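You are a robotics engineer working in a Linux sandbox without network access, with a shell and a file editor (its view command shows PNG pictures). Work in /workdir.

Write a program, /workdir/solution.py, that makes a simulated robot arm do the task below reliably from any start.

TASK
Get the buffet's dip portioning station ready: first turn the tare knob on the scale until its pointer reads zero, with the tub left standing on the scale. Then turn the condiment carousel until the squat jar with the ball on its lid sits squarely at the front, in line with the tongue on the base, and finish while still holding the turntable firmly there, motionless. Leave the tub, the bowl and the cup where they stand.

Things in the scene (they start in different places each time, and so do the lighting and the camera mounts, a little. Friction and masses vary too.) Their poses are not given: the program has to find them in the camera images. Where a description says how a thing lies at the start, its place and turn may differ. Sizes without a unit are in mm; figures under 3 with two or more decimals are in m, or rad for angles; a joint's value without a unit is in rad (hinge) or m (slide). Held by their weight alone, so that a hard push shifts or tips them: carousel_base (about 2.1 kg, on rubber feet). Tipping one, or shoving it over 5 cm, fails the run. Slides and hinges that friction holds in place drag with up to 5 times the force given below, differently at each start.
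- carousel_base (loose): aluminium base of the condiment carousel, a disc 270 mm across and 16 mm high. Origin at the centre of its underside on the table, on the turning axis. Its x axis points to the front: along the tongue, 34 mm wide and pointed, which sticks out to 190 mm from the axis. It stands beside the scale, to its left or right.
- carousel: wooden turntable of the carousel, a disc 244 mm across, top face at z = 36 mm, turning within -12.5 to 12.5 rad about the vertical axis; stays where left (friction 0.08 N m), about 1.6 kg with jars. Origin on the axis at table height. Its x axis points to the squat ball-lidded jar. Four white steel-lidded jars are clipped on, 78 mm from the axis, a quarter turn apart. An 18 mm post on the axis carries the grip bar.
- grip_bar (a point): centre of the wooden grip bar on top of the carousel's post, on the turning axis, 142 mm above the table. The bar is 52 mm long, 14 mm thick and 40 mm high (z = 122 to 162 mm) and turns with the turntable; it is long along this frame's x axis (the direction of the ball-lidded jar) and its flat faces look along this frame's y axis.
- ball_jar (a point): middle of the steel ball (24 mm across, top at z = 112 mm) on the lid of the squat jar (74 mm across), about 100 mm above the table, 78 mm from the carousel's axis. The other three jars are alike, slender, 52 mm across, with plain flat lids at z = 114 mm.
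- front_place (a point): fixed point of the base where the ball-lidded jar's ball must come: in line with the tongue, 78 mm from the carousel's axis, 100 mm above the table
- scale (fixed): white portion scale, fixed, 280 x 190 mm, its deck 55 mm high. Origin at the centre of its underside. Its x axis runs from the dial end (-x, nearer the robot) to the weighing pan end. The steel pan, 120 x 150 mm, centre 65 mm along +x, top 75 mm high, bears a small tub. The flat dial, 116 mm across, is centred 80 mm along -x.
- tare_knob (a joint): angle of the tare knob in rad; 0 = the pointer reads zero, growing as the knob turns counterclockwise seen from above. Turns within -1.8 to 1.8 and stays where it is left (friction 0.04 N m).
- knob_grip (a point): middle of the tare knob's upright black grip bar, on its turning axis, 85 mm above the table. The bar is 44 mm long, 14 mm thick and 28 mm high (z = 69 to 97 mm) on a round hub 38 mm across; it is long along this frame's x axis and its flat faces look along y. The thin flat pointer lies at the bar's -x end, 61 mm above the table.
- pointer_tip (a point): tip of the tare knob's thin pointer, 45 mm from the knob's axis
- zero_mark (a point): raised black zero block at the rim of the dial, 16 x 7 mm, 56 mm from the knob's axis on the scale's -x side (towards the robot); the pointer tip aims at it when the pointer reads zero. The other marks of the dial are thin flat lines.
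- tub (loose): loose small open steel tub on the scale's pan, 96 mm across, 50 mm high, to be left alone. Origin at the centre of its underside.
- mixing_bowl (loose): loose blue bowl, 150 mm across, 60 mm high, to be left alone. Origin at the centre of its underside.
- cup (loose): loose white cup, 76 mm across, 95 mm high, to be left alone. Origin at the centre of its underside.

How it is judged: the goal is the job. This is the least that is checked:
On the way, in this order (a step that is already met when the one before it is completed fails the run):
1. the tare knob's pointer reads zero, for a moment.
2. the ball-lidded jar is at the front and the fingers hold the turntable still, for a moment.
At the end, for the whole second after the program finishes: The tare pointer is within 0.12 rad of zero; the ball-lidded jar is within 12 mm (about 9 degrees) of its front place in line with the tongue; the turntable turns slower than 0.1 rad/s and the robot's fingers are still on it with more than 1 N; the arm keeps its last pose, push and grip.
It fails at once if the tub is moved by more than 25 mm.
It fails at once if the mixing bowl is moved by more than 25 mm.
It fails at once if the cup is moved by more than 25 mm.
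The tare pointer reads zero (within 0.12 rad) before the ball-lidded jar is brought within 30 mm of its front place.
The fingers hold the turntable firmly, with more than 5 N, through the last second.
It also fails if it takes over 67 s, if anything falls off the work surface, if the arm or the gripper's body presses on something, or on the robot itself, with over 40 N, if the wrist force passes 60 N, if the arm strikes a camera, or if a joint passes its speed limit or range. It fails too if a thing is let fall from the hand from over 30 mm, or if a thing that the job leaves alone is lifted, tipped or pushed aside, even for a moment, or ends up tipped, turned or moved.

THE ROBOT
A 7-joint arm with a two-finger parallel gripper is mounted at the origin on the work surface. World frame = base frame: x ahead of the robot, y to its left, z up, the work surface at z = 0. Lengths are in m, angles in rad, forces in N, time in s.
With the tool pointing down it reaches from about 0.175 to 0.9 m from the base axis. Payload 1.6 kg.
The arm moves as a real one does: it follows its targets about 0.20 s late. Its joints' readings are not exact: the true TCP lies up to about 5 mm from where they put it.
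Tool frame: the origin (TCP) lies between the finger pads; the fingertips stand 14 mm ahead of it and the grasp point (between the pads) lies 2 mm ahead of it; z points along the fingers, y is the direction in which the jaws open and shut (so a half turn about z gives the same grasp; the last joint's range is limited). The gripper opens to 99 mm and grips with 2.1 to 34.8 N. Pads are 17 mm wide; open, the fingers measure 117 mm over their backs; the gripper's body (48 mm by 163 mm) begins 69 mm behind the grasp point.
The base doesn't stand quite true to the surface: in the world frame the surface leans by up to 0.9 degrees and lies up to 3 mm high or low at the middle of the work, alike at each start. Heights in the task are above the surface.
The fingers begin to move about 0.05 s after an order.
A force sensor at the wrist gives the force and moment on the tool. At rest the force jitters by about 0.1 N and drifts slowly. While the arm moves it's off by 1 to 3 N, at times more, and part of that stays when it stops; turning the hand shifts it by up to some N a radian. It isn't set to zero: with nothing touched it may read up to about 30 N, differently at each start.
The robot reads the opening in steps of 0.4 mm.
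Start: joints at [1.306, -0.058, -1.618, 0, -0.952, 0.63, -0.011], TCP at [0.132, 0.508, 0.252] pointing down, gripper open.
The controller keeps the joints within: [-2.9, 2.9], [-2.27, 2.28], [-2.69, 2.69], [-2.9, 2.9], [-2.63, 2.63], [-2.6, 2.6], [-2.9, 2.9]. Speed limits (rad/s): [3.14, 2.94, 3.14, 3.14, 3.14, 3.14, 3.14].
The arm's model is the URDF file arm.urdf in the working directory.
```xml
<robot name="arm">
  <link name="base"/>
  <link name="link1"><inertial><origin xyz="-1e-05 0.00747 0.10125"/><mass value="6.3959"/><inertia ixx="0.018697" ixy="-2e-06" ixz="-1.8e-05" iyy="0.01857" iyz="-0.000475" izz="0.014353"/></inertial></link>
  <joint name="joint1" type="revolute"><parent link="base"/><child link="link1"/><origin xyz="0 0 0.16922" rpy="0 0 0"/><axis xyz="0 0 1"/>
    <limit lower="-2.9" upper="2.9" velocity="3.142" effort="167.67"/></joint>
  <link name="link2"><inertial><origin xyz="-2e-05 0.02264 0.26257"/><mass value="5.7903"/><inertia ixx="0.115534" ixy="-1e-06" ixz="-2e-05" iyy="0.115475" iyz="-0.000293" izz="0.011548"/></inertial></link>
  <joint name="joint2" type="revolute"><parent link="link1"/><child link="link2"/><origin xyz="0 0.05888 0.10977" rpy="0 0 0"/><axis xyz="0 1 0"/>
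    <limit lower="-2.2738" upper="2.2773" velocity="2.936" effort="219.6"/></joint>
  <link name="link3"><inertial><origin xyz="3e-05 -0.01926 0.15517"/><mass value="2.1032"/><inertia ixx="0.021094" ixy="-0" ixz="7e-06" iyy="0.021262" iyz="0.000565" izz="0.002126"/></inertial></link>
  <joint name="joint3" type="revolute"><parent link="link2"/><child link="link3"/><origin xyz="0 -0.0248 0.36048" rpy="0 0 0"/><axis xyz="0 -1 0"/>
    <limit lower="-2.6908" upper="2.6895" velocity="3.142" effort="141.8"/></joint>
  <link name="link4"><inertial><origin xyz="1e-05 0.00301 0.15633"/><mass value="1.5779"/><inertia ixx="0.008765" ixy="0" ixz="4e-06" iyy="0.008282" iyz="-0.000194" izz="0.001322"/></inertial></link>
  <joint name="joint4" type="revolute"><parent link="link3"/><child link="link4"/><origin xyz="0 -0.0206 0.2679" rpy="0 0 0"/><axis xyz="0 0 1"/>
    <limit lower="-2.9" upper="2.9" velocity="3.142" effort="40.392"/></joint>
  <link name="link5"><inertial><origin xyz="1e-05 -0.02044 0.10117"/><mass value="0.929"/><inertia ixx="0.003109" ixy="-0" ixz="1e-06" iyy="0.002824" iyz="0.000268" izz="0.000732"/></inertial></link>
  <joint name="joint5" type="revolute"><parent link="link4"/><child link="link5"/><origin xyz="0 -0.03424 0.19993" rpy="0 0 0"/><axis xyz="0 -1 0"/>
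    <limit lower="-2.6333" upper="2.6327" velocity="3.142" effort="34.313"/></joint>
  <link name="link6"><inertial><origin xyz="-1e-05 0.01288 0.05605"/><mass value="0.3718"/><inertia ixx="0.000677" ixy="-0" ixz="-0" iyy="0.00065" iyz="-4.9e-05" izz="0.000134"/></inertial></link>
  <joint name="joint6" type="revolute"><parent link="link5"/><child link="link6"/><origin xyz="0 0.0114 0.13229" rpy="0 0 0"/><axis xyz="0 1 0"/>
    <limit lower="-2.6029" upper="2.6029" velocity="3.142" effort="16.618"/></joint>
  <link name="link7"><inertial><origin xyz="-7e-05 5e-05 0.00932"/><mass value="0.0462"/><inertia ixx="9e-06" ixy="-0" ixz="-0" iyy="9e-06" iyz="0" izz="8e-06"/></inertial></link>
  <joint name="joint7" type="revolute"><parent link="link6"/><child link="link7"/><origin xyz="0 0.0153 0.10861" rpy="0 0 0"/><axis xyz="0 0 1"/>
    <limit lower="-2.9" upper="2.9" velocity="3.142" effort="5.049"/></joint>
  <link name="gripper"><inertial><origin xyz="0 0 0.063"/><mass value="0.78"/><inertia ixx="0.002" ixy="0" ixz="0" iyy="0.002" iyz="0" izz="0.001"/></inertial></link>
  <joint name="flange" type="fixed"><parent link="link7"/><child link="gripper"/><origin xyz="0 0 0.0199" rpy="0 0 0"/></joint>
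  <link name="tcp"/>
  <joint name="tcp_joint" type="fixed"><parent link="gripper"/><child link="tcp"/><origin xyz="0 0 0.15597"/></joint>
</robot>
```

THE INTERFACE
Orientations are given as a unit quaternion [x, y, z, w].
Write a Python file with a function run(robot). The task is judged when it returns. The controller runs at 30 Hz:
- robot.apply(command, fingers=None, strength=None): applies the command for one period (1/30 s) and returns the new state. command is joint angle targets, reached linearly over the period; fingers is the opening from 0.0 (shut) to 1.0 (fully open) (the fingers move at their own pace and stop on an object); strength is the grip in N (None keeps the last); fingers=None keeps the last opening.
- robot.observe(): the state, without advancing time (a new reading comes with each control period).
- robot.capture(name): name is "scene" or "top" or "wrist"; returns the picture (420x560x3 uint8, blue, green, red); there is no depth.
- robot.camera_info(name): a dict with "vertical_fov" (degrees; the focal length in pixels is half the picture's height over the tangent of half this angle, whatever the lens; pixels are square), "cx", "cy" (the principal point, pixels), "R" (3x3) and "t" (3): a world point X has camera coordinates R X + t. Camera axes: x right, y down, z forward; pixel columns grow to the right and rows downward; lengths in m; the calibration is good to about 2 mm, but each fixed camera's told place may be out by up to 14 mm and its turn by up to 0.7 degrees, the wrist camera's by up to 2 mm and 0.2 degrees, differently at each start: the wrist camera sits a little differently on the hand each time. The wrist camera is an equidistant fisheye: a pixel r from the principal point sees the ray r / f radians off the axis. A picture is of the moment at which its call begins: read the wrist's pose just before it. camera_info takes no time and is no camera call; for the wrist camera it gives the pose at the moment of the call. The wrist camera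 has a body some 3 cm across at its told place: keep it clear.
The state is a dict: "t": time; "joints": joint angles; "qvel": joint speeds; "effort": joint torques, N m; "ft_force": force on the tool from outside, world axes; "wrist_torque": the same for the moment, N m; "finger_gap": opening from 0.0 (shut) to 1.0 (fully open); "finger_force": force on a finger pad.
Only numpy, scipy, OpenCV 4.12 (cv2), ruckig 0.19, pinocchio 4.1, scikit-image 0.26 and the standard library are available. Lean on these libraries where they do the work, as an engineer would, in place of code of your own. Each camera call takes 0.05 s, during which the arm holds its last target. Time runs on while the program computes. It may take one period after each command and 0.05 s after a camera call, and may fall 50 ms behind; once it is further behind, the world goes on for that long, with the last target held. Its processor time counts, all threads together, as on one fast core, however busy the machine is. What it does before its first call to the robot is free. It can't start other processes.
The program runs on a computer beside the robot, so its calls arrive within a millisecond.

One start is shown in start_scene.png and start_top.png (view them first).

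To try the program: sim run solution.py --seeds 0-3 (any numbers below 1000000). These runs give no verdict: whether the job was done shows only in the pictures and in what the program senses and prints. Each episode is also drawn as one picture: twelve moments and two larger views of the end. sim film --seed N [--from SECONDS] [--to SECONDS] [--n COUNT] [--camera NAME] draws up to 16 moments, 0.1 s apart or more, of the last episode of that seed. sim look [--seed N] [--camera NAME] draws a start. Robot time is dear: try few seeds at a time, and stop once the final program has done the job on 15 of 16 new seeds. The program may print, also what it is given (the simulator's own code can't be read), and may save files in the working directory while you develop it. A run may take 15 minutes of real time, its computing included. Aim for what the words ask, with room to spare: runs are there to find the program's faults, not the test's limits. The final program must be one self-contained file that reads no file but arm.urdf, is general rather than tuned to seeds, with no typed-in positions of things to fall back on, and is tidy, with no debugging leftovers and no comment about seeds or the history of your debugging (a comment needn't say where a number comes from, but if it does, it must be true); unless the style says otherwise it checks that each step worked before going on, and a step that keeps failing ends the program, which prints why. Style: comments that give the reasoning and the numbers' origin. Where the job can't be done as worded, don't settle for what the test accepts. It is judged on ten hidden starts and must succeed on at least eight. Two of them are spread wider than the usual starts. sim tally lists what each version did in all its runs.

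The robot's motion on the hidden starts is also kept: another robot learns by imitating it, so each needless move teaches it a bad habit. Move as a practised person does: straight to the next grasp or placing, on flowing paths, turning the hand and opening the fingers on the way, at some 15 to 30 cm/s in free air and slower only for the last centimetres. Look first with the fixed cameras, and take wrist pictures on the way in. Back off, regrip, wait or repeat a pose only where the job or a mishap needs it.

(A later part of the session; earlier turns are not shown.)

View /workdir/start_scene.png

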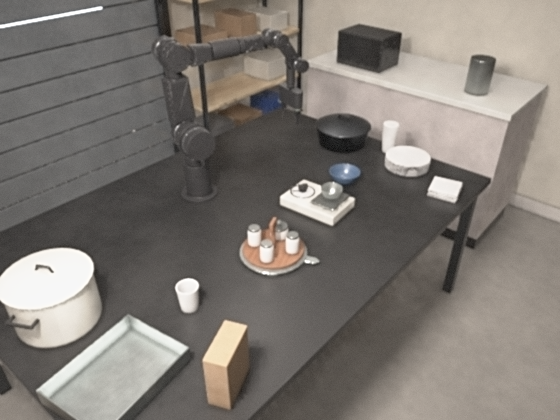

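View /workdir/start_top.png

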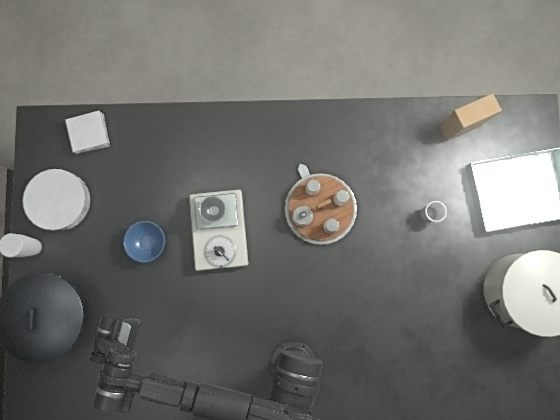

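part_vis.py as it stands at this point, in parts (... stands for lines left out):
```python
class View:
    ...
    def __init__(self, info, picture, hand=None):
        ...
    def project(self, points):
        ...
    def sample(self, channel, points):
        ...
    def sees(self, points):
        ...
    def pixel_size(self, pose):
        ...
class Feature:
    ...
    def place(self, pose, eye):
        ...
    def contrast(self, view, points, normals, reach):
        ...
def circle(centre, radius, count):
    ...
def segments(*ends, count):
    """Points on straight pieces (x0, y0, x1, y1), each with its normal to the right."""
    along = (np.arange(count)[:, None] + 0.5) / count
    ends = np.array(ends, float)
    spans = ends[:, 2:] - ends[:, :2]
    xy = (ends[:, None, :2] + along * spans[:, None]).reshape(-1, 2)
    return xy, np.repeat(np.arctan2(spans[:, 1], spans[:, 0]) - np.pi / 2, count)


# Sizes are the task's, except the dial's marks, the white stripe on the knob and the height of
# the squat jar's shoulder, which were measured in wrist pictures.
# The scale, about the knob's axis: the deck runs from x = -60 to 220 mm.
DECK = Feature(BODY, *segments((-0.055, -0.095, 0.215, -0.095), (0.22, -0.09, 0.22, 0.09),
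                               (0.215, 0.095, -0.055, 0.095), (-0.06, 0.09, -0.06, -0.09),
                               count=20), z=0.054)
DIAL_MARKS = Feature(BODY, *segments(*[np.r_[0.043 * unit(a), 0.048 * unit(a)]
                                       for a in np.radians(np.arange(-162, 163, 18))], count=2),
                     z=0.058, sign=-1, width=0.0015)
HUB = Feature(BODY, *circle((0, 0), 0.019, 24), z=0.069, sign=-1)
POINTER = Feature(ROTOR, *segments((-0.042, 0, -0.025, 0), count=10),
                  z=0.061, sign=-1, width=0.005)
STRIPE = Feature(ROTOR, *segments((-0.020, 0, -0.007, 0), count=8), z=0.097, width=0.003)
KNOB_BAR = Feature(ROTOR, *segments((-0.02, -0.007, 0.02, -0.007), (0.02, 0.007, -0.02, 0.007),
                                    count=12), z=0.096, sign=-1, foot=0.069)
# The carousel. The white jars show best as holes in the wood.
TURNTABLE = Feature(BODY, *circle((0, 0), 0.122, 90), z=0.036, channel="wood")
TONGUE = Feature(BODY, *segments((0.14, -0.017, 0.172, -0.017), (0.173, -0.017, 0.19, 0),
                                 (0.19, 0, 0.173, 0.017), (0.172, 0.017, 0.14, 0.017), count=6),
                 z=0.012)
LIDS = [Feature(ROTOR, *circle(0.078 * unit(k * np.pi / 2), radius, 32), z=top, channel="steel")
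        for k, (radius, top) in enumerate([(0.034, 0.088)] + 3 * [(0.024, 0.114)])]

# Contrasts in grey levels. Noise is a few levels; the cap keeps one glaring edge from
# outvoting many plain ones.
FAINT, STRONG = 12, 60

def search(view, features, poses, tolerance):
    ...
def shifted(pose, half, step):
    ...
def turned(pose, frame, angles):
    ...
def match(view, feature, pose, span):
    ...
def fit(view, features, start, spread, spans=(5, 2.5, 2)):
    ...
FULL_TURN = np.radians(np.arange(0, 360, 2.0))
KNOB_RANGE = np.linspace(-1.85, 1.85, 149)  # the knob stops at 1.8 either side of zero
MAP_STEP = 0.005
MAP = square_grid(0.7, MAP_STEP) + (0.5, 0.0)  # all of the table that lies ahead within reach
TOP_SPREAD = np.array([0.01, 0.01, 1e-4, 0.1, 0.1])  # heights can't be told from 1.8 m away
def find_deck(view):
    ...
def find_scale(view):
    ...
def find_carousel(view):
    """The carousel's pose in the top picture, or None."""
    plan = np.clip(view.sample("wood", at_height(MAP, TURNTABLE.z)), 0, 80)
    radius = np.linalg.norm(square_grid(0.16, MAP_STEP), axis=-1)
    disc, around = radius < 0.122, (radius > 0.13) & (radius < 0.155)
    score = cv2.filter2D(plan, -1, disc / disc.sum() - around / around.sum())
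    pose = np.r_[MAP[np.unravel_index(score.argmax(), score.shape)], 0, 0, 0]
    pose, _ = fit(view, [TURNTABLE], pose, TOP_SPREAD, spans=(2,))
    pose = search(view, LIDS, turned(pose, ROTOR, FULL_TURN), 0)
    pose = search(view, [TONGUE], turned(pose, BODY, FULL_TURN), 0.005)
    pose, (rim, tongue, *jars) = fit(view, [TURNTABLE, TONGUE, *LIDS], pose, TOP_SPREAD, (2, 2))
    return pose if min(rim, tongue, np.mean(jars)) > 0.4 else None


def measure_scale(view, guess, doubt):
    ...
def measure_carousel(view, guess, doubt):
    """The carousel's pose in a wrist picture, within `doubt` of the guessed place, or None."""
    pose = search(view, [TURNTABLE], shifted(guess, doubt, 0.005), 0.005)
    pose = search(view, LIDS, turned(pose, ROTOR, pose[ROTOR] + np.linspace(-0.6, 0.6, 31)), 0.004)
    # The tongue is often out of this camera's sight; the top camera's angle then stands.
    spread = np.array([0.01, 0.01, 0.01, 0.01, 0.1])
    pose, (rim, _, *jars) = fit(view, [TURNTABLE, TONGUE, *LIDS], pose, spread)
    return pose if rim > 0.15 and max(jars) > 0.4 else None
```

```bash
cd /workdir; python3 - <<'E'
s=open('part_vis.py').read()
s=s.replace("[(0.034, 0.088)] + 3 * [(0.024, 0.114)]","[(0.033, 0.088)] + 3 * [(0.023, 0.114)]")
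s=s.replace('z=0.036, channel="wood")','z=0.036, channel="wood", foot=0.02)')
s=s.replace("min(rim, tongue, np.mean(jars)) > 0.4","min(rim, tongue, np.mean(jars)) > 0.3").replace("max(jars) > 0.4","max(jars) > 0.25")
open('part_vis.py','w').write(s)
E
cat > part_arm.py <<'E'

# ------------------------------------------------------------------ the arm

PERIOD = 1 / 30
LAG = 0.2          # the arm follows its targets this late
FULL_GAP = 0.099
FINGERTIP = 0.014  # ahead of the TCP
ROLL_LIMIT = 2.8   # joint 7 ends at 2.9
Z, ROLL = 2, 3     # places in a hand pose


class Arm:
    """Moves the hand, which always points down, through poses (x, y, z, roll).

    Roll is the hand's turn relative to the arm's plane, which is joint 7's angle to within a
    degree or two, so any path between two allowed rolls stays in that joint's range. The camera
    side of the hand faces the world direction atan2(y, x) - roll.

    Moves are smooth displacements that add up. Letting them overlap in time rounds the corners
    of a path and folds in a correction from the camera without a stop."""

    def __init__(self, robot, model):
        self.robot, self.model, self.data = robot, model, model.createData()
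        self.frame = model.getFrameId("tcp")
        self.state = robot.observe()
        self.posture = np.array(self.state["joints"])
        self.command = self.posture.copy()
        self.clock = 0.0  # counts commands only, so a camera call makes no jump in the path
        self.fingers = self.strength = None
        self.halt()

    def tcp(self, joints):
        pin.framesForwardKinematics(self.model, self.data, np.asarray(joints))
        return self.data.oMf[self.frame].copy()

    @property
    def pose(self):
        tcp = self.tcp(self.state["joints"])
        x, y, z = tcp.translation
        camera_side = np.arctan2(-tcp.rotation[1, 0], -tcp.rotation[0, 0])
        return np.array([x, y, z, wrap(np.arctan2(y, x) - camera_side)])

    @property
    def gap(self):
        return self.state["finger_gap"] * FULL_GAP

    @property
    def force(self):
        return np.asarray(self.state["ft_force"])

    def halt(self):
        """Drop all moves and stay where the hand is now."""
        self.goal, self.moves = self.pose, []

    def move(self, axes, values, speed, ramp, start=None):
        """Add a move of some coordinates to `values`; returns the time at which it ends."""
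        change = np.zeros(4)
        change[axes] = values - self.goal[axes]
        start = self.clock if start is None else max(start, self.clock)
        cruise = max(np.linalg.norm(change) / speed, PERIOD)
        self.goal = self.goal + change
        self.moves.append((change, start, cruise, ramp))
        return start + cruise + ramp

    def target(self):
        def run_up(t, ramp):  # distance covered by a speed that rises to 1 along a half cosine
            if t >= ramp:
                return t - ramp / 2
            return (t - ramp / np.pi * np.sin(np.pi * t / ramp)) / 2 if t > 0 else 0.0

        target = self.goal.copy()
        for change, start, cruise, ramp in self.moves:
            t = self.clock - start
            target -= change * (1 - (run_up(t, ramp) - run_up(t - cruise, ramp)) / cruise)
        return target

    def step(self):
        self.clock += PERIOD
        x, y, z, roll = self.target()
        c, s = unit(np.arctan2(y, x) - roll)
        rotation = np.array([[-c, -s, 0], [-s, c, 0], [0, 0, -1]])
        joints = self.command
        for _ in range(3):  # Newton steps; the spare joint stays near the start's posture
            tcp = self.tcp(joints)
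            error = np.r_[[x, y, z] - tcp.translation, pin.log3(rotation @ tcp.rotation.T)]
            jacobian = pin.computeFrameJacobian(self.model, self.data, joints, self.frame,
                                                pin.LOCAL_WORLD_ALIGNED)
            drift = 0.05 * (self.posture - joints)
            joints = joints + drift + np.linalg.pinv(jacobian, 1e-3) @ (error - jacobian @ drift)
        if np.abs(joints - self.command).max() > 2.7 * PERIOD:  # the slowest joint allows 2.94
            raise Failure("the path would take a joint past its speed limit")
        self.command = joints
        self.state = self.robot.apply(joints, self.fingers, self.strength)

    def run_until(self, time):
        while self.clock < time:
            self.step()

    def give_way_until(self, time, zero):
        """Run on while moving the hand out of any sideways load that the gripped bar puts on it.

        The wrist camera leaves the hand 2 to 3 mm off the turning axis, and a stiff arm would
        wrench the knob or drag the carousel. Loads under 3 N may be the sensor's own error."""
        while self.clock < time:
            load = (self.force - zero)[:2]
            excess = load * max(0.0, 1 - 3.0 / (np.linalg.norm(load) + 1e-9))
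            self.goal[:2] += GIVE * excess * PERIOD
            self.step()

    def wrist_view(self):
        self.state = self.robot.observe()
        hand = (self.tcp(self.state["joints"]), self.gap)
        return View(self.robot.camera_info("wrist"), self.robot.capture("wrist"), hand)


GIVE = 3e-4


# ------------------------------------------------------------------ the job

@dataclass
class Thing:
    name: str
    pose: np.ndarray
    measure: callable
    bar_length: float
    bar_top: float
    grip_z: float      # of the TCP
    travel_z: float    # of the TCP on the way there
    free_turning: bool
    doubt: float = 0.04  # how far the place may be out

    @property
    def error(self):
        """The turn, counterclockwise, that would line the rotor up with the body."""
        return wrap(self.pose[BODY] - self.pose[ROTOR])

    def update(self, view):
        """Measure the pose again in a wrist picture; says whether that worked."""
        pose = self.measure(view, self.pose, self.doubt)
        if pose is not None:
            self.pose, self.doubt = pose, 0.015
        return pose is not None


BAR_THICKNESS = 0.014
GRIP_FORCE = 34.0
TRAVEL_SPEED, TURN_SPEED = 0.28, 1.5
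TRIES = 3


def plan_grip(thing, roll_now, limit):
    """The grip that does the whole turn in one stroke with the least turning of the hand.

    Returns the roll at the grip, the turn, and the bar's width between the pads. Gripping the
    flat faces gives a choice every half turn. For a turn near 180 degrees none of these may fit
    in joint 7's range; the bar's ends, a quarter turn on, then always do, which saves a regrip."""
    along_bar = wrap(np.arctan2(thing.pose[1], thing.pose[0]) - thing.pose[ROTOR])
    turns = [thing.error]
    if thing.free_turning and abs(thing.error) > 2.9:  # about as far either way round
        turns.append(thing.error - 2 * np.pi * np.sign(thing.error))
    options = []
    for quarters in range(-4, 5):
        roll, by_ends = along_bar + quarters * np.pi / 2, quarters % 2
        for turn in turns:
            if max(abs(roll), abs(roll - turn)) <= limit:
                width = thing.bar_length if by_ends else BAR_THICKNESS
                options.append((by_ends, abs(roll - roll_now) + 2 * abs(turn), roll, turn, width))
    return min(options)[2:]


def reach_for(arm, thing):
    """Bring the open fingers down around the bar in one sweep, measuring it on the way.

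    Returns the planned turn and the width to be gripped, or raises Failure."""
    # 0.06 rad of the range is kept back so that the grip still fits after the closer look.
    roll, _, width = plan_grip(thing, arm.goal[ROLL], ROLL_LIMIT - 0.06)
    arm.fingers = (width + 0.03) / FULL_GAP
    # The hand's turn is spread over the sweep, and both end together.
    distance = np.linalg.norm(thing.pose[:2] - arm.goal[:2]) + 1e-6
    angle = abs(roll - arm.goal[ROLL]) + 1e-6
    cruise = max(distance / TRAVEL_SPEED, angle / TURN_SPEED)
    arm.move(ROLL, roll, angle / cruise, 0.5)
    arrival = arm.move([0, 1], thing.pose[:2], distance / cruise, 0.6)
    # Come down as the sweep slows, to where the fingertips are still 15 mm above the bar.
    hover = thing.bar_top + FINGERTIP + 0.015
    hovering = arm.move(Z, thing.pose[Z] + hover, 0.15, 0.4, start=arrival - 0.6)
    # Sideways motion smears the picture, so it is taken as that dies away.
    arm.run_until(arrival + LAG / 2)
    if not thing.update(arm.wrist_view()):
        raise Failure(f"the wrist camera can't make out the {thing.name}")

    roll, turn, new_width = plan_grip(thing, roll, ROLL_LIMIT) 
    arm.fingers = (new_width + 0.03) / FULL_GAP
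    aligned = max(arm.move([0, 1], thing.pose[:2], 0.15, 0.35), arm.move(ROLL, roll, TURN_SPEED, 0.35))
    down = arm.move(Z, thing.pose[Z] + thing.grip_z, 0.07, 0.4, start=max(hovering - 0.4, aligned - 0.3))
    arm.run_until(hovering - 0.2)
    zero = arm.force
    while arm.clock < down + LAG / 2:
        arm.step()
        if arm.force[Z] - zero[Z] > 12:  # the sensor errs by about 3 N in motion
            raise Failure(f"the fingers struck the {thing.name} on the way down")
    return turn, new_width


def grip(arm, thing, width):
    """Close on the bar and centre the hand on it; returns the force sensor's zero."""
    zero = arm.force
    arm.fingers, arm.strength = 0.0, GRIP_FORCE
    arm.give_way_until(arm.clock + 0.45, zero)
    return zero


def check_grip(arm, thing, width):
    if abs(arm.gap - width) > 0.003 or arm.state["finger_force"] < 10:
        raise Failure(f"the {thing.name}'s bar is not held squarely: gap {arm.gap * 1000:.1f} mm")


def turn_by(arm, thing, turn, zero):
    end = arm.move(ROLL, arm.goal[ROLL] - turn, TURN_SPEED, 0.5)
    arm.give_way_until(end + LAG, zero)
    thing.pose[ROTOR] += turn


def let_go(arm, thing, width, height):
    arm.fingers = (width + 0.03) / FULL_GAP
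    arm.run_until(arm.clock + 0.1)
    return arm.move(Z, height, 0.22, 0.4)


def run(robot):
    model = pin.buildModelFromUrdf("arm.urdf")
    arm = Arm(robot, model)
    view = View(robot.camera_info("top"), robot.capture("top"))
    knob = Thing("tare knob", find_scale(view), measure_scale, 0.044, 0.097, 0.090, 0.252, False)
    carousel = Thing("carousel", find_carousel(view), measure_carousel, 0.052, 0.162, 0.146, 0.28, True)
    first = knob.pose.copy()
    turn, width = reach_for(arm, knob)
    zero = grip(arm, knob, width)
    turn_by(arm, knob, turn, zero)
    check_grip(arm, knob, width)
    carousel.pose[:3] += knob.pose[:3] - first[:3]
    let_go(arm, knob, width, carousel.travel_z)
    arm.run_until(arm.clock + 0.65)
    print(knob.update(arm.wrist_view()), knob.error)
    turn, width = reach_for(arm, carousel)
    zero = grip(arm, carousel, width)
    turn_by(arm, carousel, turn, zero)
    check_grip(arm, carousel, width)
    print(turn, width, carousel.update(arm.wrist_view()), carousel.error)
    arm.give_way_until(arm.clock + 0.5, zero)
E
cat > part_log.py <<'E'

import pickle,time as _t
_run=run
class _R:
    def __init__(s,r):s.r=r;s.log=[];s.pics=[]
    def observe(s):return s.r.observe()
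    def camera_info(s,n):return s.r.camera_info(n)
    def capture(s,n):
        st=s.r.observe();i=s.r.camera_info(n);p=s.r.capture(n);s.pics.append((n,st,i,p));return p
    def apply(s,q,fingers=None,strength=None):
        st=s.r.apply(q,fingers,strength);s.log.append((np.array(q),fingers,st));return st
_ups=[]
_u=Thing.update
def _u2(self,view):
    g=self.pose.copy();d=self.doubt;ok=_u(self,view);_ups.append((self.name,g,d,ok,self.pose.copy()))
    print(self.name,ok,'shift mm',np.round((self.pose-g)[:3]*1000,1),'ang',np.round((self.pose-g)[3:],3),'z',round(self.pose[2],4),'error',round(self.error,3));return ok
Thing.update=_u2
def run(robot):
    r=_R(robot)
    try:_run(r)
    finally:pickle.dump({'log':r.log,'pics':r.pics,'ups':_ups},open(f'data/r_{_t.time():.3f}.pkl','wb'))
E
cat > build.sh <<'E'
cat part_head.py part_vis.py > vis.py; cat vis.py part_arm.py > solution.py; cat solution.py part_log.py > dev.py
E
cat > show.py <<'E'
import pickle,glob,sys,numpy as np,pinocchio as pin
np.set_printoptions(precision=1,suppress=True,linewidth=170,floatmode='fixed')
m=pin.buildModelFromUrdf('arm.urdf');D=m.createData();F=m.getFrameId('tcp')
def fk(q): pin.framesForwardKinematics(m,D,q);return D.oMf[F].translation.copy()*1000
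d=pickle.load(open(sorted(glob.glob('data/r_*'))[int(sys.argv[1])],'rb'));n=int(sys.argv[2]);lt=0
for i,(q,f,s) in enumerate(d['log']):
    if (i%n==0 and (len(sys.argv)<4 or f==0)) or s['t']-lt>.04:print(f"{s['t']:.2f} dt{s['t']-lt:.2f}",fk(q),fk(q)-fk(s['joints']),f"q7 {q[6]:.3f} {s['joints'][6]:.3f} gap {s['finger_gap']*99:.1f} ff {s['finger_force']:.1f}",s['ft_force'],f"tz {s['wrist_torque'][2]:.2f}")
    lt=s['t']
E
sh build.sh; sim run dev.py --seeds 15; python3 show.py -1 3
```

```text
seed 15: ran (16.95 s)
  peaks (forces smoothed over 0.04 s; joint_speed as a share of its limit): {'wrist_N': 11.51, 'joint_speed': 0.48}
  printed:
    tare knob True shift mm [ 7.2 -6.4 -4.9] ang [-0.015 -0.033] z -0.0049 error -1.207
    tare knob True shift mm [-1.3 -2.3  5.1] ang [0.002 0.012] z 0.0002 error -0.01
    True -0.009789985794304457
    carousel True shift mm [-5.1  3.7 -1.7] ang [-0.003 -0.   ] z -0.0066 error -2.983
    carousel True shift mm [ 2.7 -4.5  4.6] ang [-0.    -0.016] z -0.002 error 0.016
    3.2999043706421425 0.014 True 0.015709893151997
seed 15 drawn, picture: /workdir/pics/film_6_15.png
1 run
0.08 dt0.08 [131.7 507.8 252.0] [ 0.0 -0.0 -0.0] q7 -0.011 -0.011 gap 98.9 ff 0.0 [-1.2 -1.1  2.7] tz -0.05
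0.18 dt0.03 [132.4 506.5 252.0] [ 0.7 -1.3 -0.1] q7 -0.008 -0.011 gap 86.4 ff 0.0 [-1.0 -1.2  2.4] tz -0.05
0.28 dt0.03 [135.3 501.2 252.0] [ 3.5 -6.4 -0.1] q7 0.005 -0.010 gap 61.2 ff 0.0 [-1.7 -1.1  2.6] tz -0.05
0.38 dt0.03 [141.3 489.9 252.0] [  8.3 -15.2   0.2] q7 0.032 -0.003 gap 46.3 ff 0.0 [-1.7 -0.6  1.1] tz -0.04
0.48 dt0.03 [150.8 472.4 252.0] [ 14.0 -25.8   0.6] q7 0.071 0.014 gap 44.4 ff 0.0 [-1.6  0.9  1.9] tz -0.05
0.58 dt0.03 [162.8 450.2 252.0] [ 19.3 -35.7   0.7] q7 0.115 0.042 gap 44.0 ff 0.0 [-3.0  0.3  3.9] tz -0.04
0.68 dt0.03 [176.1 425.7 252.0] [ 22.8 -42.5   0.3] q7 0.159 0.078 gap 44.0 ff 0.0 [1.0 0.7 2.7] tz -0.04
0.78 dt0.03 [189.4 401.1 252.0] [ 24.3 -45.5  -0.2] q7 0.203 0.119 gap 44.0 ff 0.0 [-2.6 -0.2  2.7] tz -0.02
0.88 dt0.03 [202.7 376.4 252.0] [ 24.7 -46.6  -0.6] q7 0.247 0.163 gap 44.0 ff 0.0 [ 1.0 -2.4  1.0] tz -0.02
0.98 dt0.03 [216.0 351.8 252.0] [ 24.8 -46.9  -0.9] q7 0.292 0.206 gap 44.0 ff 0.0 [-2.1 -1.5  0.3] tz -0.01
1.08 dt0.03 [229.3 327.2 252.0] [ 24.9 -47.1  -0.9] q7 0.336 0.251 gap 44.0 ff 0.0 [ 0.6 -1.5  3.0] tz -0.00
1.18 dt0.03 [242.7 302.5 252.0] [ 24.9 -47.2  -0.9] q7 0.380 0.295 gap 44.0 ff 0.0 [0.4 0.2 1.0] tz 0.01
1.28 dt0.03 [256.0 277.9 252.0] [ 24.9 -47.2  -0.9] q7 0.425 0.339 gap 44.0 ff 0.0 [ 0.2 -1.7  1.7] tz 0.02
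1.38 dt0.03 [269.3 253.3 252.0] [ 24.9 -47.3  -0.8] q7 0.469 0.383 gap 44.0 ff 0.0 [ 0.1 -1.4  1.0] tz 0.02
1.48 dt0.03 [282.6 228.7 252.0] [ 24.9 -47.4  -0.8] q7 0.514 0.428 gap 44.0 ff 0.0 [-0.5 -1.9  2.4] tz 0.04
1.58 dt0.03 [295.9 204.0 252.0] [ 25.0 -47.5  -0.8] q7 0.558 0.472 gap 44.0 ff 0.0 [ 2.5 -6.6  3.2] tz 0.06
1.68 dt0.03 [309.2 179.4 252.0] [ 25.0 -47.5  -0.8] q7 0.603 0.517 gap 44.0 ff 0.0 [ 1.0 -3.4  3.1] tz 0.07
1.78 dt0.03 [322.6 154.8 252.0] [ 25.0 -47.6  -0.8] q7 0.648 0.561 gap 44.0 ff 0.0 [ 2.2 -2.5  3.9] tz 0.08
1.88 dt0.03 [335.9 130.1 252.0] [ 25.1 -47.7  -0.7] q7 0.693 0.606 gap 44.0 ff 0.0 [-0.4 -2.9  2.3] tz 0.10
1.98 dt0.03 [349.2 105.5 252.0] [ 25.5 -47.6  -0.5] q7 0.738 0.651 gap 44.0 ff 0.0 [-2.0 -4.9  4.3] tz 0.10
2.08 dt0.03 [362.5  80.9 252.0] [ 26.0 -47.6  -0.2] q7 0.783 0.696 gap 44.0 ff 0.0 [-1.8 -1.7  4.5] tz 0.12
2.18 dt0.03 [375.8  56.2 252.0] [ 25.9 -47.8  -0.3] q7 0.828 0.741 gap 44.0 ff 0.0 [-1.0 -2.7  1.0] tz 0.13
2.28 dt0.03 [389.1  31.6 252.0] [ 26.0 -47.9  -0.4] q7 0.873 0.786 gap 44.0 ff 0.0 [-1.1 -6.2  0.9] tz 0.14
2.38 dt0.03 [402.5   7.0 252.0] [ 26.1 -48.0  -0.4] q7 0.918 0.831 gap 44.0 ff 0.0 [-0.7 -4.8  0.9] tz 0.15
2.48 dt0.03 [415.8 -17.7 252.0] [ 26.2 -48.1  -0.4] q7 0.964 0.876 gap 44.0 ff 0.0 [ 0.2 -4.7  3.1] tz 0.16
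2.58 dt0.03 [429.1 -42.3 252.0] [ 26.3 -48.1  -0.5] q7 1.009 0.922 gap 44.0 ff 0.0 [-3.3 -5.1  3.4] tz 0.15
2.68 dt0.03 [442.4 -66.9 252.0] [ 26.4 -48.2  -0.5] q7 1.054 0.967 gap 44.0 ff 0.0 [-0.2 -4.2  2.3] tz 0.17
2.78 dt0.03 [455.7 -91.5 252.0] [ 26.5 -48.3  -0.6] q7 1.099 1.012 gap 44.0 ff 0.0 [-2.7 -3.3  0.1] tz 0.15
2.88 dt0.03 [ 469.0 -116.2  252.0] [ 26.6 -48.3  -0.6] q7 1.145 1.057 gap 44.0 ff 0.0 [-2.8 -5.0  1.1] tz 0.16
2.98 dt0.03 [ 482.4 -140.8  252.0] [ 26.6 -48.3  -0.7] q7 1.190 1.103 gap 44.0 ff 0.0 [-1.7 -5.1  2.3] tz 0.15
3.08 dt0.03 [ 495.7 -165.4  252.0] [ 26.7 -48.3  -0.7] q7 1.235 1.148 gap 44.0 ff 0.0 [-2.2 -6.8  3.2] tz 0.16
3.18 dt0.03 [ 509.0 -190.1  252.0] [ 26.7 -48.4  -0.8] q7 1.280 1.193 gap 44.0 ff 0.0 [-2.4 -5.7  1.5] tz 0.16
3.28 dt0.03 [ 522.3 -214.6  252.0] [ 26.8 -48.3  -0.9] q7 1.326 1.238 gap 44.0 ff 0.0 [-2.9 -6.6 -1.0] tz 0.15
3.38 dt0.03 [ 534.7 -237.7  249.8] [ 25.9 -46.7  -3.1] q7 1.367 1.283 gap 44.0 ff 0.0 [-2.9 -5.0  3.2] tz 0.14
3.48 dt0.03 [ 544.8 -256.4  242.7] [ 22.8 -41.2  -9.6] q7 1.397 1.327 gap 44.0 ff 0.0 [-3.4 -4.6  1.8] tz 0.14
3.58 dt0.03 [ 551.7 -269.0  230.2] [ 17.6 -31.7 -18.5] q7 1.413 1.364 gap 44.0 ff 0.0 [-5.1 -4.4  2.5] tz 0.14
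3.68 dt0.03 [ 555.2 -275.6  215.3] [ 11.5 -20.4 -25.0] q7 1.418 1.391 gap 44.0 ff 0.0 [-4.4 -4.2  2.3] tz 0.14
3.78 dt0.03 [ 556.3 -277.5  200.3] [  6.7 -10.4 -27.4] q7 1.419 1.407 gap 44.0 ff 0.0 [-4.1 -6.4  2.3] tz 0.14
3.88 dt0.03 [ 556.3 -277.6  185.3] [  3.0  -4.0 -28.4] q7 1.419 1.414 gap 44.0 ff 0.0 [-3.2 -5.1  1.7] tz 0.14
4.03 dt0.08 [ 556.3 -277.6  170.3] [  0.9  -1.2 -21.9] q7 1.419 1.418 gap 44.0 ff 0.0 [-3.2 -4.5  3.2] tz 0.14
4.13 dt0.03 [ 557.7 -278.9  155.3] [  2.3  -2.3 -24.8] q7 1.426 1.419 gap 44.0 ff 0.0 [-4.7 -5.9  2.8] tz 0.13
4.23 dt0.03 [ 560.8 -281.6  140.8] [  3.7  -3.9 -28.2] q7 1.439 1.422 gap 44.0 ff 0.0 [-3.5 -4.2  2.2] tz 0.14
4.33 dt0.03 [ 563.1 -283.7  128.4] [  4.1  -4.2 -26.9] q7 1.447 1.430 gap 44.0 ff 0.0 [-2.0 -5.9  2.7] tz 0.14
4.43 dt0.03 [ 563.5 -284.0  119.0] [  2.4  -2.4 -21.6] q7 1.448 1.439 gap 44.0 ff 0.0 [-2.8 -7.0  3.5] tz 0.13
4.53 dt0.03 [ 563.5 -284.0  111.7] [  1.1  -1.0 -16.0] q7 1.448 1.444 gap 44.0 ff 0.0 [-2.9 -5.7  1.9] tz 0.13
4.63 dt0.03 [ 563.5 -284.0  104.7] [  0.7  -0.5 -13.5] q7 1.448 1.447 gap 44.0 ff 0.0 [-2.5 -5.3  2.4] tz 0.14
4.73 dt0.03 [ 563.5 -284.0   97.7] [  0.2  -0.2 -13.7] q7 1.448 1.447 gap 44.0 ff 0.0 [-1.7 -4.8  2.4] tz 0.13
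4.83 dt0.03 [ 563.5 -284.0   91.3] [ -0.2   0.0 -13.6] q7 1.448 1.448 gap 44.0 ff 0.0 [-3.0 -5.3  2.4] tz 0.12
4.93 dt0.03 [ 563.5 -284.0   87.0] [ -0.2   0.0 -11.0] q7 1.448 1.448 gap 44.0 ff 0.0 [-1.7 -5.6  1.9] tz 0.12
5.03 dt0.03 [ 563.5 -284.0   85.3] [ 0.1 -0.1 -6.4] q7 1.448 1.448 gap 44.0 ff 0.0 [-2.6 -5.5  3.4] tz 0.13
5.13 dt0.03 [ 563.5 -284.0   85.1] [ 0.2 -0.2 -2.5] q7 1.448 1.448 gap 44.0 ff 0.0 [-3.7 -5.3  2.6] tz 0.13
5.23 dt0.03 [ 563.5 -284.0   85.1] [ 0.1 -0.1 -0.8] q7 1.448 1.448 gap 44.0 ff 0.0 [-3.4 -5.3  2.7] tz 0.13
5.33 dt0.03 [ 563.5 -284.0   85.1] [-0.1  0.1 -0.6] q7 1.448 1.448 gap 38.1 ff 0.0 [-3.3 -5.3  2.6] tz 0.13
5.43 dt0.03 [ 563.5 -284.0   85.1] [ 1.2 -0.5 -0.4] q7 1.448 1.448 gap 14.9 ff 8.0 [-18.4  -1.5  13.7] tz 0.22
5.53 dt0.03 [ 563.4 -284.0   85.1] [ 1.7 -0.6 -0.5] q7 1.448 1.448 gap 13.7 ff 33.9 [-7.6 -1.7  9.8] tz 0.22
5.63 dt0.03 [ 563.3 -283.9   85.1] [ 1.6 -0.5 -0.5] q7 1.448 1.448 gap 13.7 ff 33.9 [-7.4 -1.8  9.6] tz 0.22
5.73 dt0.03 [ 563.2 -283.9   85.1] [ 1.6 -0.5 -0.5] q7 1.448 1.448 gap 13.7 ff 33.9 [-7.5 -1.9  9.6] tz 0.22
5.83 dt0.03 [ 563.2 -283.8   85.1] [ 1.5 -0.4 -0.5] q7 1.459 1.448 gap 13.7 ff 33.9 [-7.2 -1.9  9.5] tz 0.22
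5.93 dt0.03 [ 563.2 -283.8   85.1] [ 1.5 -0.4 -0.5] q7 1.504 1.453 gap 13.7 ff 33.9 [-7.2 -2.3  8.9] tz 0.28
6.03 dt0.03 [ 563.1 -283.8   85.1] [ 1.4 -0.3 -0.5] q7 1.595 1.476 gap 13.7 ff 33.9 [-6.9 -1.2  9.3] tz 0.30
6.13 dt0.03 [ 563.1 -283.7   85.1] [ 1.3 -0.3 -0.5] q7 1.724 1.532 gap 13.7 ff 33.9 [-7.4 -1.9  8.6] tz 0.29
6.23 dt0.03 [ 563.0 -283.7   85.1] [ 1.2 -0.2 -0.5] q7 1.873 1.626 gap 13.7 ff 33.9 [-5.9 -2.7  9.5] tz 0.27
6.33 dt0.03 [ 563.0 -283.7   85.1] [ 1.0 -0.1 -0.5] q7 2.023 1.749 gap 13.7 ff 33.9 [-7.0 -1.6  8.2] tz 0.28
6.43 dt0.03 [ 563.0 -283.6   85.1] [ 0.9  0.0 -0.5] q7 2.173 1.888 gap 13.7 ff 33.9 [-6.9 -4.1  9.1] tz 0.26
6.53 dt0.03 [ 563.0 -283.6   85.1] [ 0.7  0.1 -0.5] q7 2.323 2.034 gap 13.7 ff 33.9 [-7.6 -3.3  6.8] tz 0.24
6.63 dt0.03 [ 562.9 -283.6   85.1] [ 0.6  0.3 -0.5] q7 2.463 2.182 gap 13.7 ff 33.9 [-7.0 -5.5  6.6] tz 0.23
6.73 dt0.03 [ 562.9 -283.6   85.1] [ 0.5  0.5 -0.5] q7 2.570 2.327 gap 13.7 ff 33.9 [-7.0 -4.0  7.1] tz 0.20
6.83 dt0.03 [ 562.9 -283.6   85.1] [ 0.4  0.7 -0.5] q7 2.631 2.454 gap 13.7 ff 33.9 [-7.8 -3.7  5.6] tz 0.19
6.93 dt0.03 [ 562.8 -283.6   85.1] [ 0.4  0.8 -0.5] q7 2.653 2.550 gap 13.7 ff 33.9 [-7.4 -4.0  6.7] tz 0.19
7.03 dt0.03 [ 562.8 -283.6   85.1] [ 0.3  0.9 -0.5] q7 2.655 2.608 gap 13.7 ff 33.9 [-7.6 -4.2  6.3] tz 0.17
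7.13 dt0.03 [ 562.8 -283.6   85.1] [ 0.3  0.9 -0.5] q7 2.655 2.636 gap 13.7 ff 33.9 [-6.9 -4.3  6.8] tz 0.17
7.23 dt0.03 [ 562.8 -283.6   85.1] [ 0.3  0.9 -0.5] q7 2.655 2.647 gap 13.7 ff 33.9 [-7.3 -5.3  7.7] tz 0.18
7.33 dt0.03 [ 562.8 -283.6   85.1] [-0.3  0.7 -0.3] q7 2.655 2.653 gap 19.6 ff 0.0 [-4.0 -2.8  2.8] tz -0.00
7.43 dt0.03 [ 562.8 -283.6   86.2] [-0.2  0.3  1.2] q7 2.655 2.654 gap 39.3 ff 0.0 [-4.2 -2.6  2.7] tz 0.01
7.53 dt0.03 [ 562.8 -283.6   93.1] [-0.1  0.3  8.1] q7 2.655 2.654 gap 43.6 ff 0.0 [-4.5 -2.5  3.0] tz 0.01
7.63 dt0.03 [ 562.8 -283.6  108.2] [ 0.8 -0.3 21.4] q7 2.655 2.655 gap 44.0 ff 0.0 [-4.7 -3.6  2.0] tz -0.00
7.73 dt0.03 [ 562.8 -283.6  129.1] [ 1.1 -0.6 33.9] q7 2.655 2.655 gap 44.0 ff 0.0 [-4.9 -3.4  1.5] tz 0.00
7.83 dt0.03 [ 562.8 -283.6  151.1] [ 0.4 -0.3 39.5] q7 2.655 2.655 gap 44.0 ff 0.0 [-4.4 -3.1  2.5] tz 0.01
7.93 dt0.03 [ 562.8 -283.6  173.1] [-0.6  0.1 40.3] q7 2.655 2.655 gap 44.0 ff 0.0 [-4.4 -4.5  2.0] tz 0.00
8.08 dt0.08 [ 562.8 -283.6  195.1] [-1.1  0.4 29.3] q7 2.654 2.655 gap 44.0 ff 0.0 [-5.7 -1.4  3.9] tz 0.00
8.18 dt0.03 [ 562.8 -282.1  217.1] [-1.3  2.0 33.8] q7 2.645 2.655 gap 44.0 ff 0.0 [-4.0 -2.5  4.5] tz 0.02
8.28 dt0.03 [ 563.1 -276.0  239.1] [ 0.3  6.9 40.2] q7 2.609 2.650 gap 44.0 ff 0.0 [-5.4 -3.5  2.2] tz 0.00
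8.38 dt0.03 [ 563.6 -263.3  259.5] [ 0.7 17.0 40.9] q7 2.535 2.631 gap 44.0 ff 0.0 [-5.7 -3.8  1.5] tz -0.00
8.48 dt0.03 [ 564.5 -243.4  273.5] [ 0.7 29.7 33.3] q7 2.430 2.585 gap 44.0 ff 0.0 [-4.2 -5.2  3.1] tz 0.00
8.58 dt0.03 [ 565.5 -218.1  279.3] [ 0.7 41.6 20.2] q7 2.309 2.510 gap 44.0 ff 0.0 [-6.2 -4.6  1.9] tz 0.02
8.68 dt0.03 [ 566.7 -190.3  280.0] [ 0.6 49.6  7.8] q7 2.188 2.409 gap 44.0 ff 0.0 [-5.1 -4.6  3.5] tz 0.04
8.78 dt0.03 [ 567.9 -162.4  280.0] [ 0.6 53.0  1.1] q7 2.066 2.296 gap 44.0 ff 0.0 [-4.3 -5.5  1.8] tz 0.06
8.88 dt0.03 [ 569.0 -134.4  280.0] [ 1.1 53.8 -0.9] q7 1.944 2.178 gap 44.0 ff 0.0 [-5.5 -4.8  3.8] tz 0.07
8.98 dt0.03 [ 570.2 -106.4  280.0] [ 1.3 54.0 -1.4] q7 1.822 2.057 gap 44.0 ff 0.0 [-4.3 -3.9  1.1] tz 0.09
9.08 dt0.03 [571.4 -78.4 280.0] [ 1.4 54.1 -1.6] q7 1.701 1.936 gap 44.0 ff 0.0 [-2.0 -3.9  1.7] tz 0.11
9.18 dt0.03 [572.6 -50.5 280.0] [ 1.4 54.1 -1.7] q7 1.579 1.814 gap 44.0 ff 0.0 [-3.1 -5.1  4.0] tz 0.14
9.28 dt0.03 [573.7 -22.5 280.0] [ 1.4 54.1 -1.7] q7 1.457 1.693 gap 44.0 ff 0.0 [-2.8 -5.3  3.5] tz 0.13
9.38 dt0.03 [574.9   5.5 280.0] [ 1.4 54.2 -1.7] q7 1.335 1.571 gap 44.0 ff 0.0 [-5.0 -4.5  2.7] tz 0.15
9.48 dt0.03 [576.1  33.5 280.0] [ 1.4 54.2 -1.7] q7 1.214 1.449 gap 44.0 ff 0.0 [-3.1 -4.5  2.3] tz 0.16
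9.58 dt0.03 [577.3  61.5 280.0] [ 1.9 54.2 -1.4] q7 1.092 1.328 gap 44.0 ff 0.0 [-4.4 -8.0  2.1] tz 0.16
9.68 dt0.03 [578.4  89.4 280.0] [ 2.2 54.2 -1.4] q7 0.971 1.206 gap 44.0 ff 0.0 [-3.3 -5.2  0.6] tz 0.16
9.78 dt0.03 [579.6 116.1 278.5] [ 2.1 53.0 -3.0] q7 0.857 1.085 gap 44.0 ff 0.0 [ 0.2 -7.1  0.7] tz 0.15
9.88 dt0.03 [580.5 138.4 272.3] [ 1.7 47.8 -8.8] q7 0.770 0.967 gap 44.0 ff 0.0 [ 0.7 -5.2  3.4] tz 0.15
9.98 dt0.03 [581.1 154.0 260.6] [  1.1  37.9 -17.7] q7 0.720 0.863 gap 44.0 ff 0.0 [ 1.8 -2.4  2.4] tz 0.16
10.08 dt0.03 [581.5 162.5 245.9] [  0.7  25.4 -25.4] q7 0.702 0.785 gap 44.0 ff 0.0 [ 0.8 -4.3  4.0] tz 0.14
10.18 dt0.03 [581.6 165.4 230.9] [ -0.0  13.4 -29.3] q7 0.700 0.738 gap 44.0 ff 0.0 [-1.4 -6.3  2.9] tz 0.14
10.28 dt0.03 [581.6 165.6 215.9] [ -0.2   5.2 -30.0] q7 0.700 0.715 gap 44.0 ff 0.0 [-1.9 -4.6  3.9] tz 0.14
10.38 dt0.03 [581.6 165.6 201.6] [  0.0   2.0 -28.6] q7 0.700 0.706 gap 44.0 ff 0.0 [-1.3 -3.7  2.7] tz 0.13
10.47 dt0.08 [581.6 165.6 197.6] [  0.1   1.3 -19.9] q7 0.700 0.703 gap 44.0 ff 0.0 [-0.1 -4.2  3.0] tz 0.12
10.53 dt0.03 [581.0 166.1 191.4] [ -0.0   1.6 -17.7] q7 0.701 0.701 gap 44.0 ff 0.0 [-1.4 -4.4  2.4] tz 0.12
10.63 dt0.03 [579.0 167.6 186.4] [ -2.4   2.6 -13.6] q7 0.705 0.701 gap 44.0 ff 0.0 [-0.6 -3.0  2.4] tz 0.13
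10.73 dt0.03 [577.0 169.0 183.3] [-3.4  3.0 -9.2] q7 0.708 0.702 gap 44.0 ff 0.0 [ 0.3 -4.3  2.7] tz 0.12
10.83 dt0.03 [576.5 169.4 178.3] [-2.1  2.0 -8.8] q7 0.709 0.705 gap 44.0 ff 0.0 [ 0.1 -4.5  2.9] tz 0.12
10.93 dt0.03 [576.5 169.4 171.5] [ -1.0   0.7 -11.5] q7 0.709 0.707 gap 44.0 ff 0.0 [-0.4 -4.8  2.3] tz 0.13
11.03 dt0.03 [576.5 169.4 164.5] [ -0.8   0.1 -13.7] q7 0.709 0.708 gap 44.0 ff 0.0 [-0.5 -3.4  1.9] tz 0.13
11.13 dt0.03 [576.5 169.4 157.5] [ -0.5   0.0 -13.9] q7 0.709 0.708 gap 44.0 ff 0.0 [-0.6 -3.9  3.2] tz 0.13
11.23 dt0.03 [576.5 169.4 150.6] [ -0.2   0.1 -13.4] q7 0.709 0.709 gap 44.0 ff 0.0 [-0.1 -3.6  3.8] tz 0.13
11.33 dt0.03 [576.5 169.4 144.5] [ -0.0   0.1 -12.2] q7 0.709 0.709 gap 44.0 ff 0.0 [-0.5 -4.3  3.4] tz 0.12
11.43 dt0.03 [576.5 169.4 140.7] [ 0.0  0.1 -9.3] q7 0.709 0.709 gap 44.0 ff 0.0 [ 0.5 -5.0  2.3] tz 0.13
11.53 dt0.03 [576.5 169.4 139.5] [ 0.2  0.2 -5.1] q7 0.709 0.709 gap 44.0 ff 0.0 [-0.2 -4.1  2.9] tz 0.13
11.63 dt0.03 [576.5 169.4 139.4] [ 0.2  0.1 -1.9] q7 0.709 0.709 gap 44.0 ff 0.0 [-0.4 -4.1  2.9] tz 0.14
11.73 dt0.03 [576.5 169.4 139.4] [ 0.1  0.1 -0.7] q7 0.709 0.709 gap 44.0 ff 0.0 [-0.3 -4.8  2.8] tz 0.12
11.83 dt0.03 [576.5 169.4 139.4] [-0.2 -0.0 -0.5] q7 0.709 0.709 gap 31.4 ff 0.0 [-0.2 -4.5  3.0] tz 0.13
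11.93 dt0.03 [576.5 169.2 139.4] [ 0.4  0.8 -0.5] q7 0.709 0.709 gap 13.7 ff 34.0 [-3.1 -6.9  6.8] tz 0.10
12.03 dt0.03 [576.4 169.1 139.4] [ 0.4  0.7 -0.4] q7 0.709 0.709 gap 13.7 ff 34.0 [ -2.3 -10.1   7.7] tz 0.10
12.13 dt0.03 [576.4 169.0 139.4] [ 0.3  0.7 -0.4] q7 0.709 0.709 gap 13.7 ff 34.0 [ -2.2 -10.2   7.7] tz 0.10
12.23 dt0.03 [576.4 169.0 139.4] [ 0.3  0.6 -0.4] q7 0.707 0.709 gap 13.7 ff 34.0 [ -1.7 -10.1   7.7] tz 0.10
12.33 dt0.03 [576.4 168.9 139.4] [ 0.3  0.5 -0.4] q7 0.687 0.708 gap 13.7 ff 34.0 [ -2.1 -10.0   7.6] tz 0.09
12.43 dt0.03 [576.3 168.8 139.4] [ 0.3  0.4 -0.4] q7 0.627 0.699 gap 13.7 ff 34.0 [-1.7 -9.3  7.7] tz -0.00
12.53 dt0.03 [576.3 168.8 139.4] [ 0.3  0.5 -0.4] q7 0.522 0.666 gap 13.7 ff 34.0 [-1.3 -9.9  7.9] tz -0.05
12.63 dt0.03 [576.3 168.7 139.4] [ 0.3  0.5 -0.4] q7 0.383 0.598 gap 13.7 ff 34.0 [ -2.6 -10.4   8.5] tz -0.05
12.73 dt0.03 [576.3 168.6 139.4] [ 0.4  0.7 -0.5] q7 0.234 0.493 gap 13.7 ff 34.0 [ -1.0 -10.1   8.8] tz -0.05
12.83 dt0.03 [576.3 168.5 139.4] [ 0.4  0.9 -0.4] q7 0.084 0.363 gap 13.7 ff 34.0 [ -2.3 -10.2   7.9] tz -0.03
12.93 dt0.03 [576.2 168.4 139.4] [ 0.4  1.1 -0.4] q7 -0.066 0.221 gap 13.7 ff 34.0 [ -0.5 -12.2   7.3] tz -0.06
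13.03 dt0.03 [576.2 168.3 139.4] [ 0.3  1.3 -0.4] q7 -0.216 0.074 gap 13.7 ff 34.0 [ -1.3 -12.6   9.1] tz -0.07
13.13 dt0.03 [576.2 168.1 139.4] [ 0.2  1.5 -0.4] q7 -0.366 -0.075 gap 13.7 ff 34.1 [ -1.1 -12.3   8.8] tz -0.08
13.23 dt0.03 [576.2 168.0 139.4] [ 0.1  1.7 -0.5] q7 -0.516 -0.225 gap 13.7 ff 34.1 [  0.2 -12.8   8.8] tz -0.10
13.33 dt0.03 [576.2 167.8 139.4] [-0.1  1.8 -0.5] q7 -0.666 -0.375 gap 13.7 ff 34.1 [  0.0 -13.2   7.4] tz -0.11
13.43 dt0.03 [576.2 167.7 139.4] [-0.3  1.9 -0.5] q7 -0.816 -0.525 gap 13.7 ff 34.1 [  1.2 -13.4   6.7] tz -0.13
13.53 dt0.03 [576.2 167.5 139.4] [-0.6  2.0 -0.5] q7 -0.966 -0.675 gap 13.7 ff 34.2 [  0.3 -12.8   4.0] tz -0.14
13.63 dt0.03 [576.3 167.3 139.4] [-0.8  2.0 -0.5] q7 -1.116 -0.825 gap 13.7 ff 34.2 [  1.7 -12.0   6.1] tz -0.15
13.73 dt0.03 [576.3 167.2 139.4] [-1.1  2.0 -0.5] q7 -1.266 -0.975 gap 13.7 ff 34.2 [  2.0 -11.5   2.8] tz -0.18
13.83 dt0.03 [576.4 167.1 139.4] [-1.4  2.0 -0.5] q7 -1.416 -1.125 gap 13.7 ff 34.2 [  3.7 -11.5   5.1] tz -0.18
13.93 dt0.03 [576.4 167.0 139.4] [-1.7  1.9 -0.5] q7 -1.566 -1.275 gap 13.7 ff 34.2 [ 3.5 -9.2  4.3] tz -0.18
14.03 dt0.03 [576.5 166.9 139.4] [-2.0  1.9 -0.5] q7 -1.716 -1.425 gap 13.7 ff 34.3 [ 3.5 -8.8  1.7] tz -0.19
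14.13 dt0.03 [576.5 166.8 139.4] [-2.3  1.7 -0.5] q7 -1.866 -1.575 gap 13.7 ff 34.3 [ 4.7 -8.3 -0.3] tz -0.19
14.23 dt0.03 [576.6 166.7 139.4] [-2.5  1.6 -0.5] q7 -2.016 -1.725 gap 13.7 ff 34.3 [ 5.0 -9.0  0.9] tz -0.20
14.33 dt0.03 [576.7 166.7 139.4] [-2.7  1.4 -0.5] q7 -2.166 -1.875 gap 13.7 ff 34.3 [ 7.1 -7.5  1.0] tz -0.20
14.43 dt0.03 [576.8 166.7 139.4] [-2.9  1.1 -0.5] q7 -2.315 -2.025 gap 13.7 ff 34.1 [ 4.3 -5.4  2.4] tz -0.18
14.53 dt0.03 [576.9 166.6 139.4] [-3.1  0.8 -0.5] q7 -2.445 -2.174 gap 13.7 ff 34.1 [ 3.6 -7.0  2.1] tz -0.14
14.63 dt0.03 [576.9 166.6 139.4] [-3.3  0.6 -0.5] q7 -2.535 -2.315 gap 13.7 ff 34.0 [ 4.3 -5.4  0.7] tz -0.11
14.73 dt0.03 [577.0 166.6 139.4] [-3.3  0.3 -0.5] q7 -2.580 -2.431 gap 13.7 ff 34.0 [ 4.5 -6.5  0.8] tz -0.08
14.83 dt0.03 [577.0 166.6 139.4] [-3.4  0.1 -0.5] q7 -2.591 -2.513 gap 13.7 ff 34.0 [ 4.2 -4.1  1.5] tz -0.05
14.93 dt0.03 [577.1 166.6 139.4] [-3.4  0.0 -0.5] q7 -2.591 -2.558 gap 13.7 ff 34.0 [ 4.1 -4.8  1.0] tz -0.08
15.03 dt0.03 [577.1 166.6 139.4] [-3.3 -0.0 -0.4] q7 -2.591 -2.578 gap 13.7 ff 34.0 [ 3.5 -4.4  1.1] tz -0.09
15.15 dt0.08 [577.1 166.6 139.4] [-3.3 -0.0 -0.4] q7 -2.591 -2.586 gap 13.7 ff 34.0 [ 3.0 -4.5  1.5] tz -0.11
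15.18 dt0.03 [577.1 166.6 139.4] [-3.3 -0.0 -0.4] q7 -2.591 -2.588 gap 13.7 ff 34.0 [ 2.9 -4.2  1.5] tz -0.11
15.28 dt0.03 [577.1 166.6 139.4] [-3.3 -0.0 -0.4] q7 -2.591 -2.589 gap 13.7 ff 34.0 [ 2.6 -4.6  1.8] tz -0.10
15.38 dt0.03 [577.1 166.6 139.4] [-3.3 -0.0 -0.4] q7 -2.591 -2.590 gap 13.7 ff 34.0 [ 2.3 -4.4  1.7] tz -0.11
15.48 dt0.03 [577.1 166.6 139.4] [-3.3 -0.0 -0.4] q7 -2.591 -2.590 gap 13.7 ff 34.0 [ 2.3 -4.9  1.8] tz -0.12
15.58 dt0.03 [577.1 166.6 139.4] [-3.3 -0.0 -0.5] q7 -2.591 -2.590 gap 13.7 ff 34.0 [ 2.1 -4.9  1.8] tz -0.11
```

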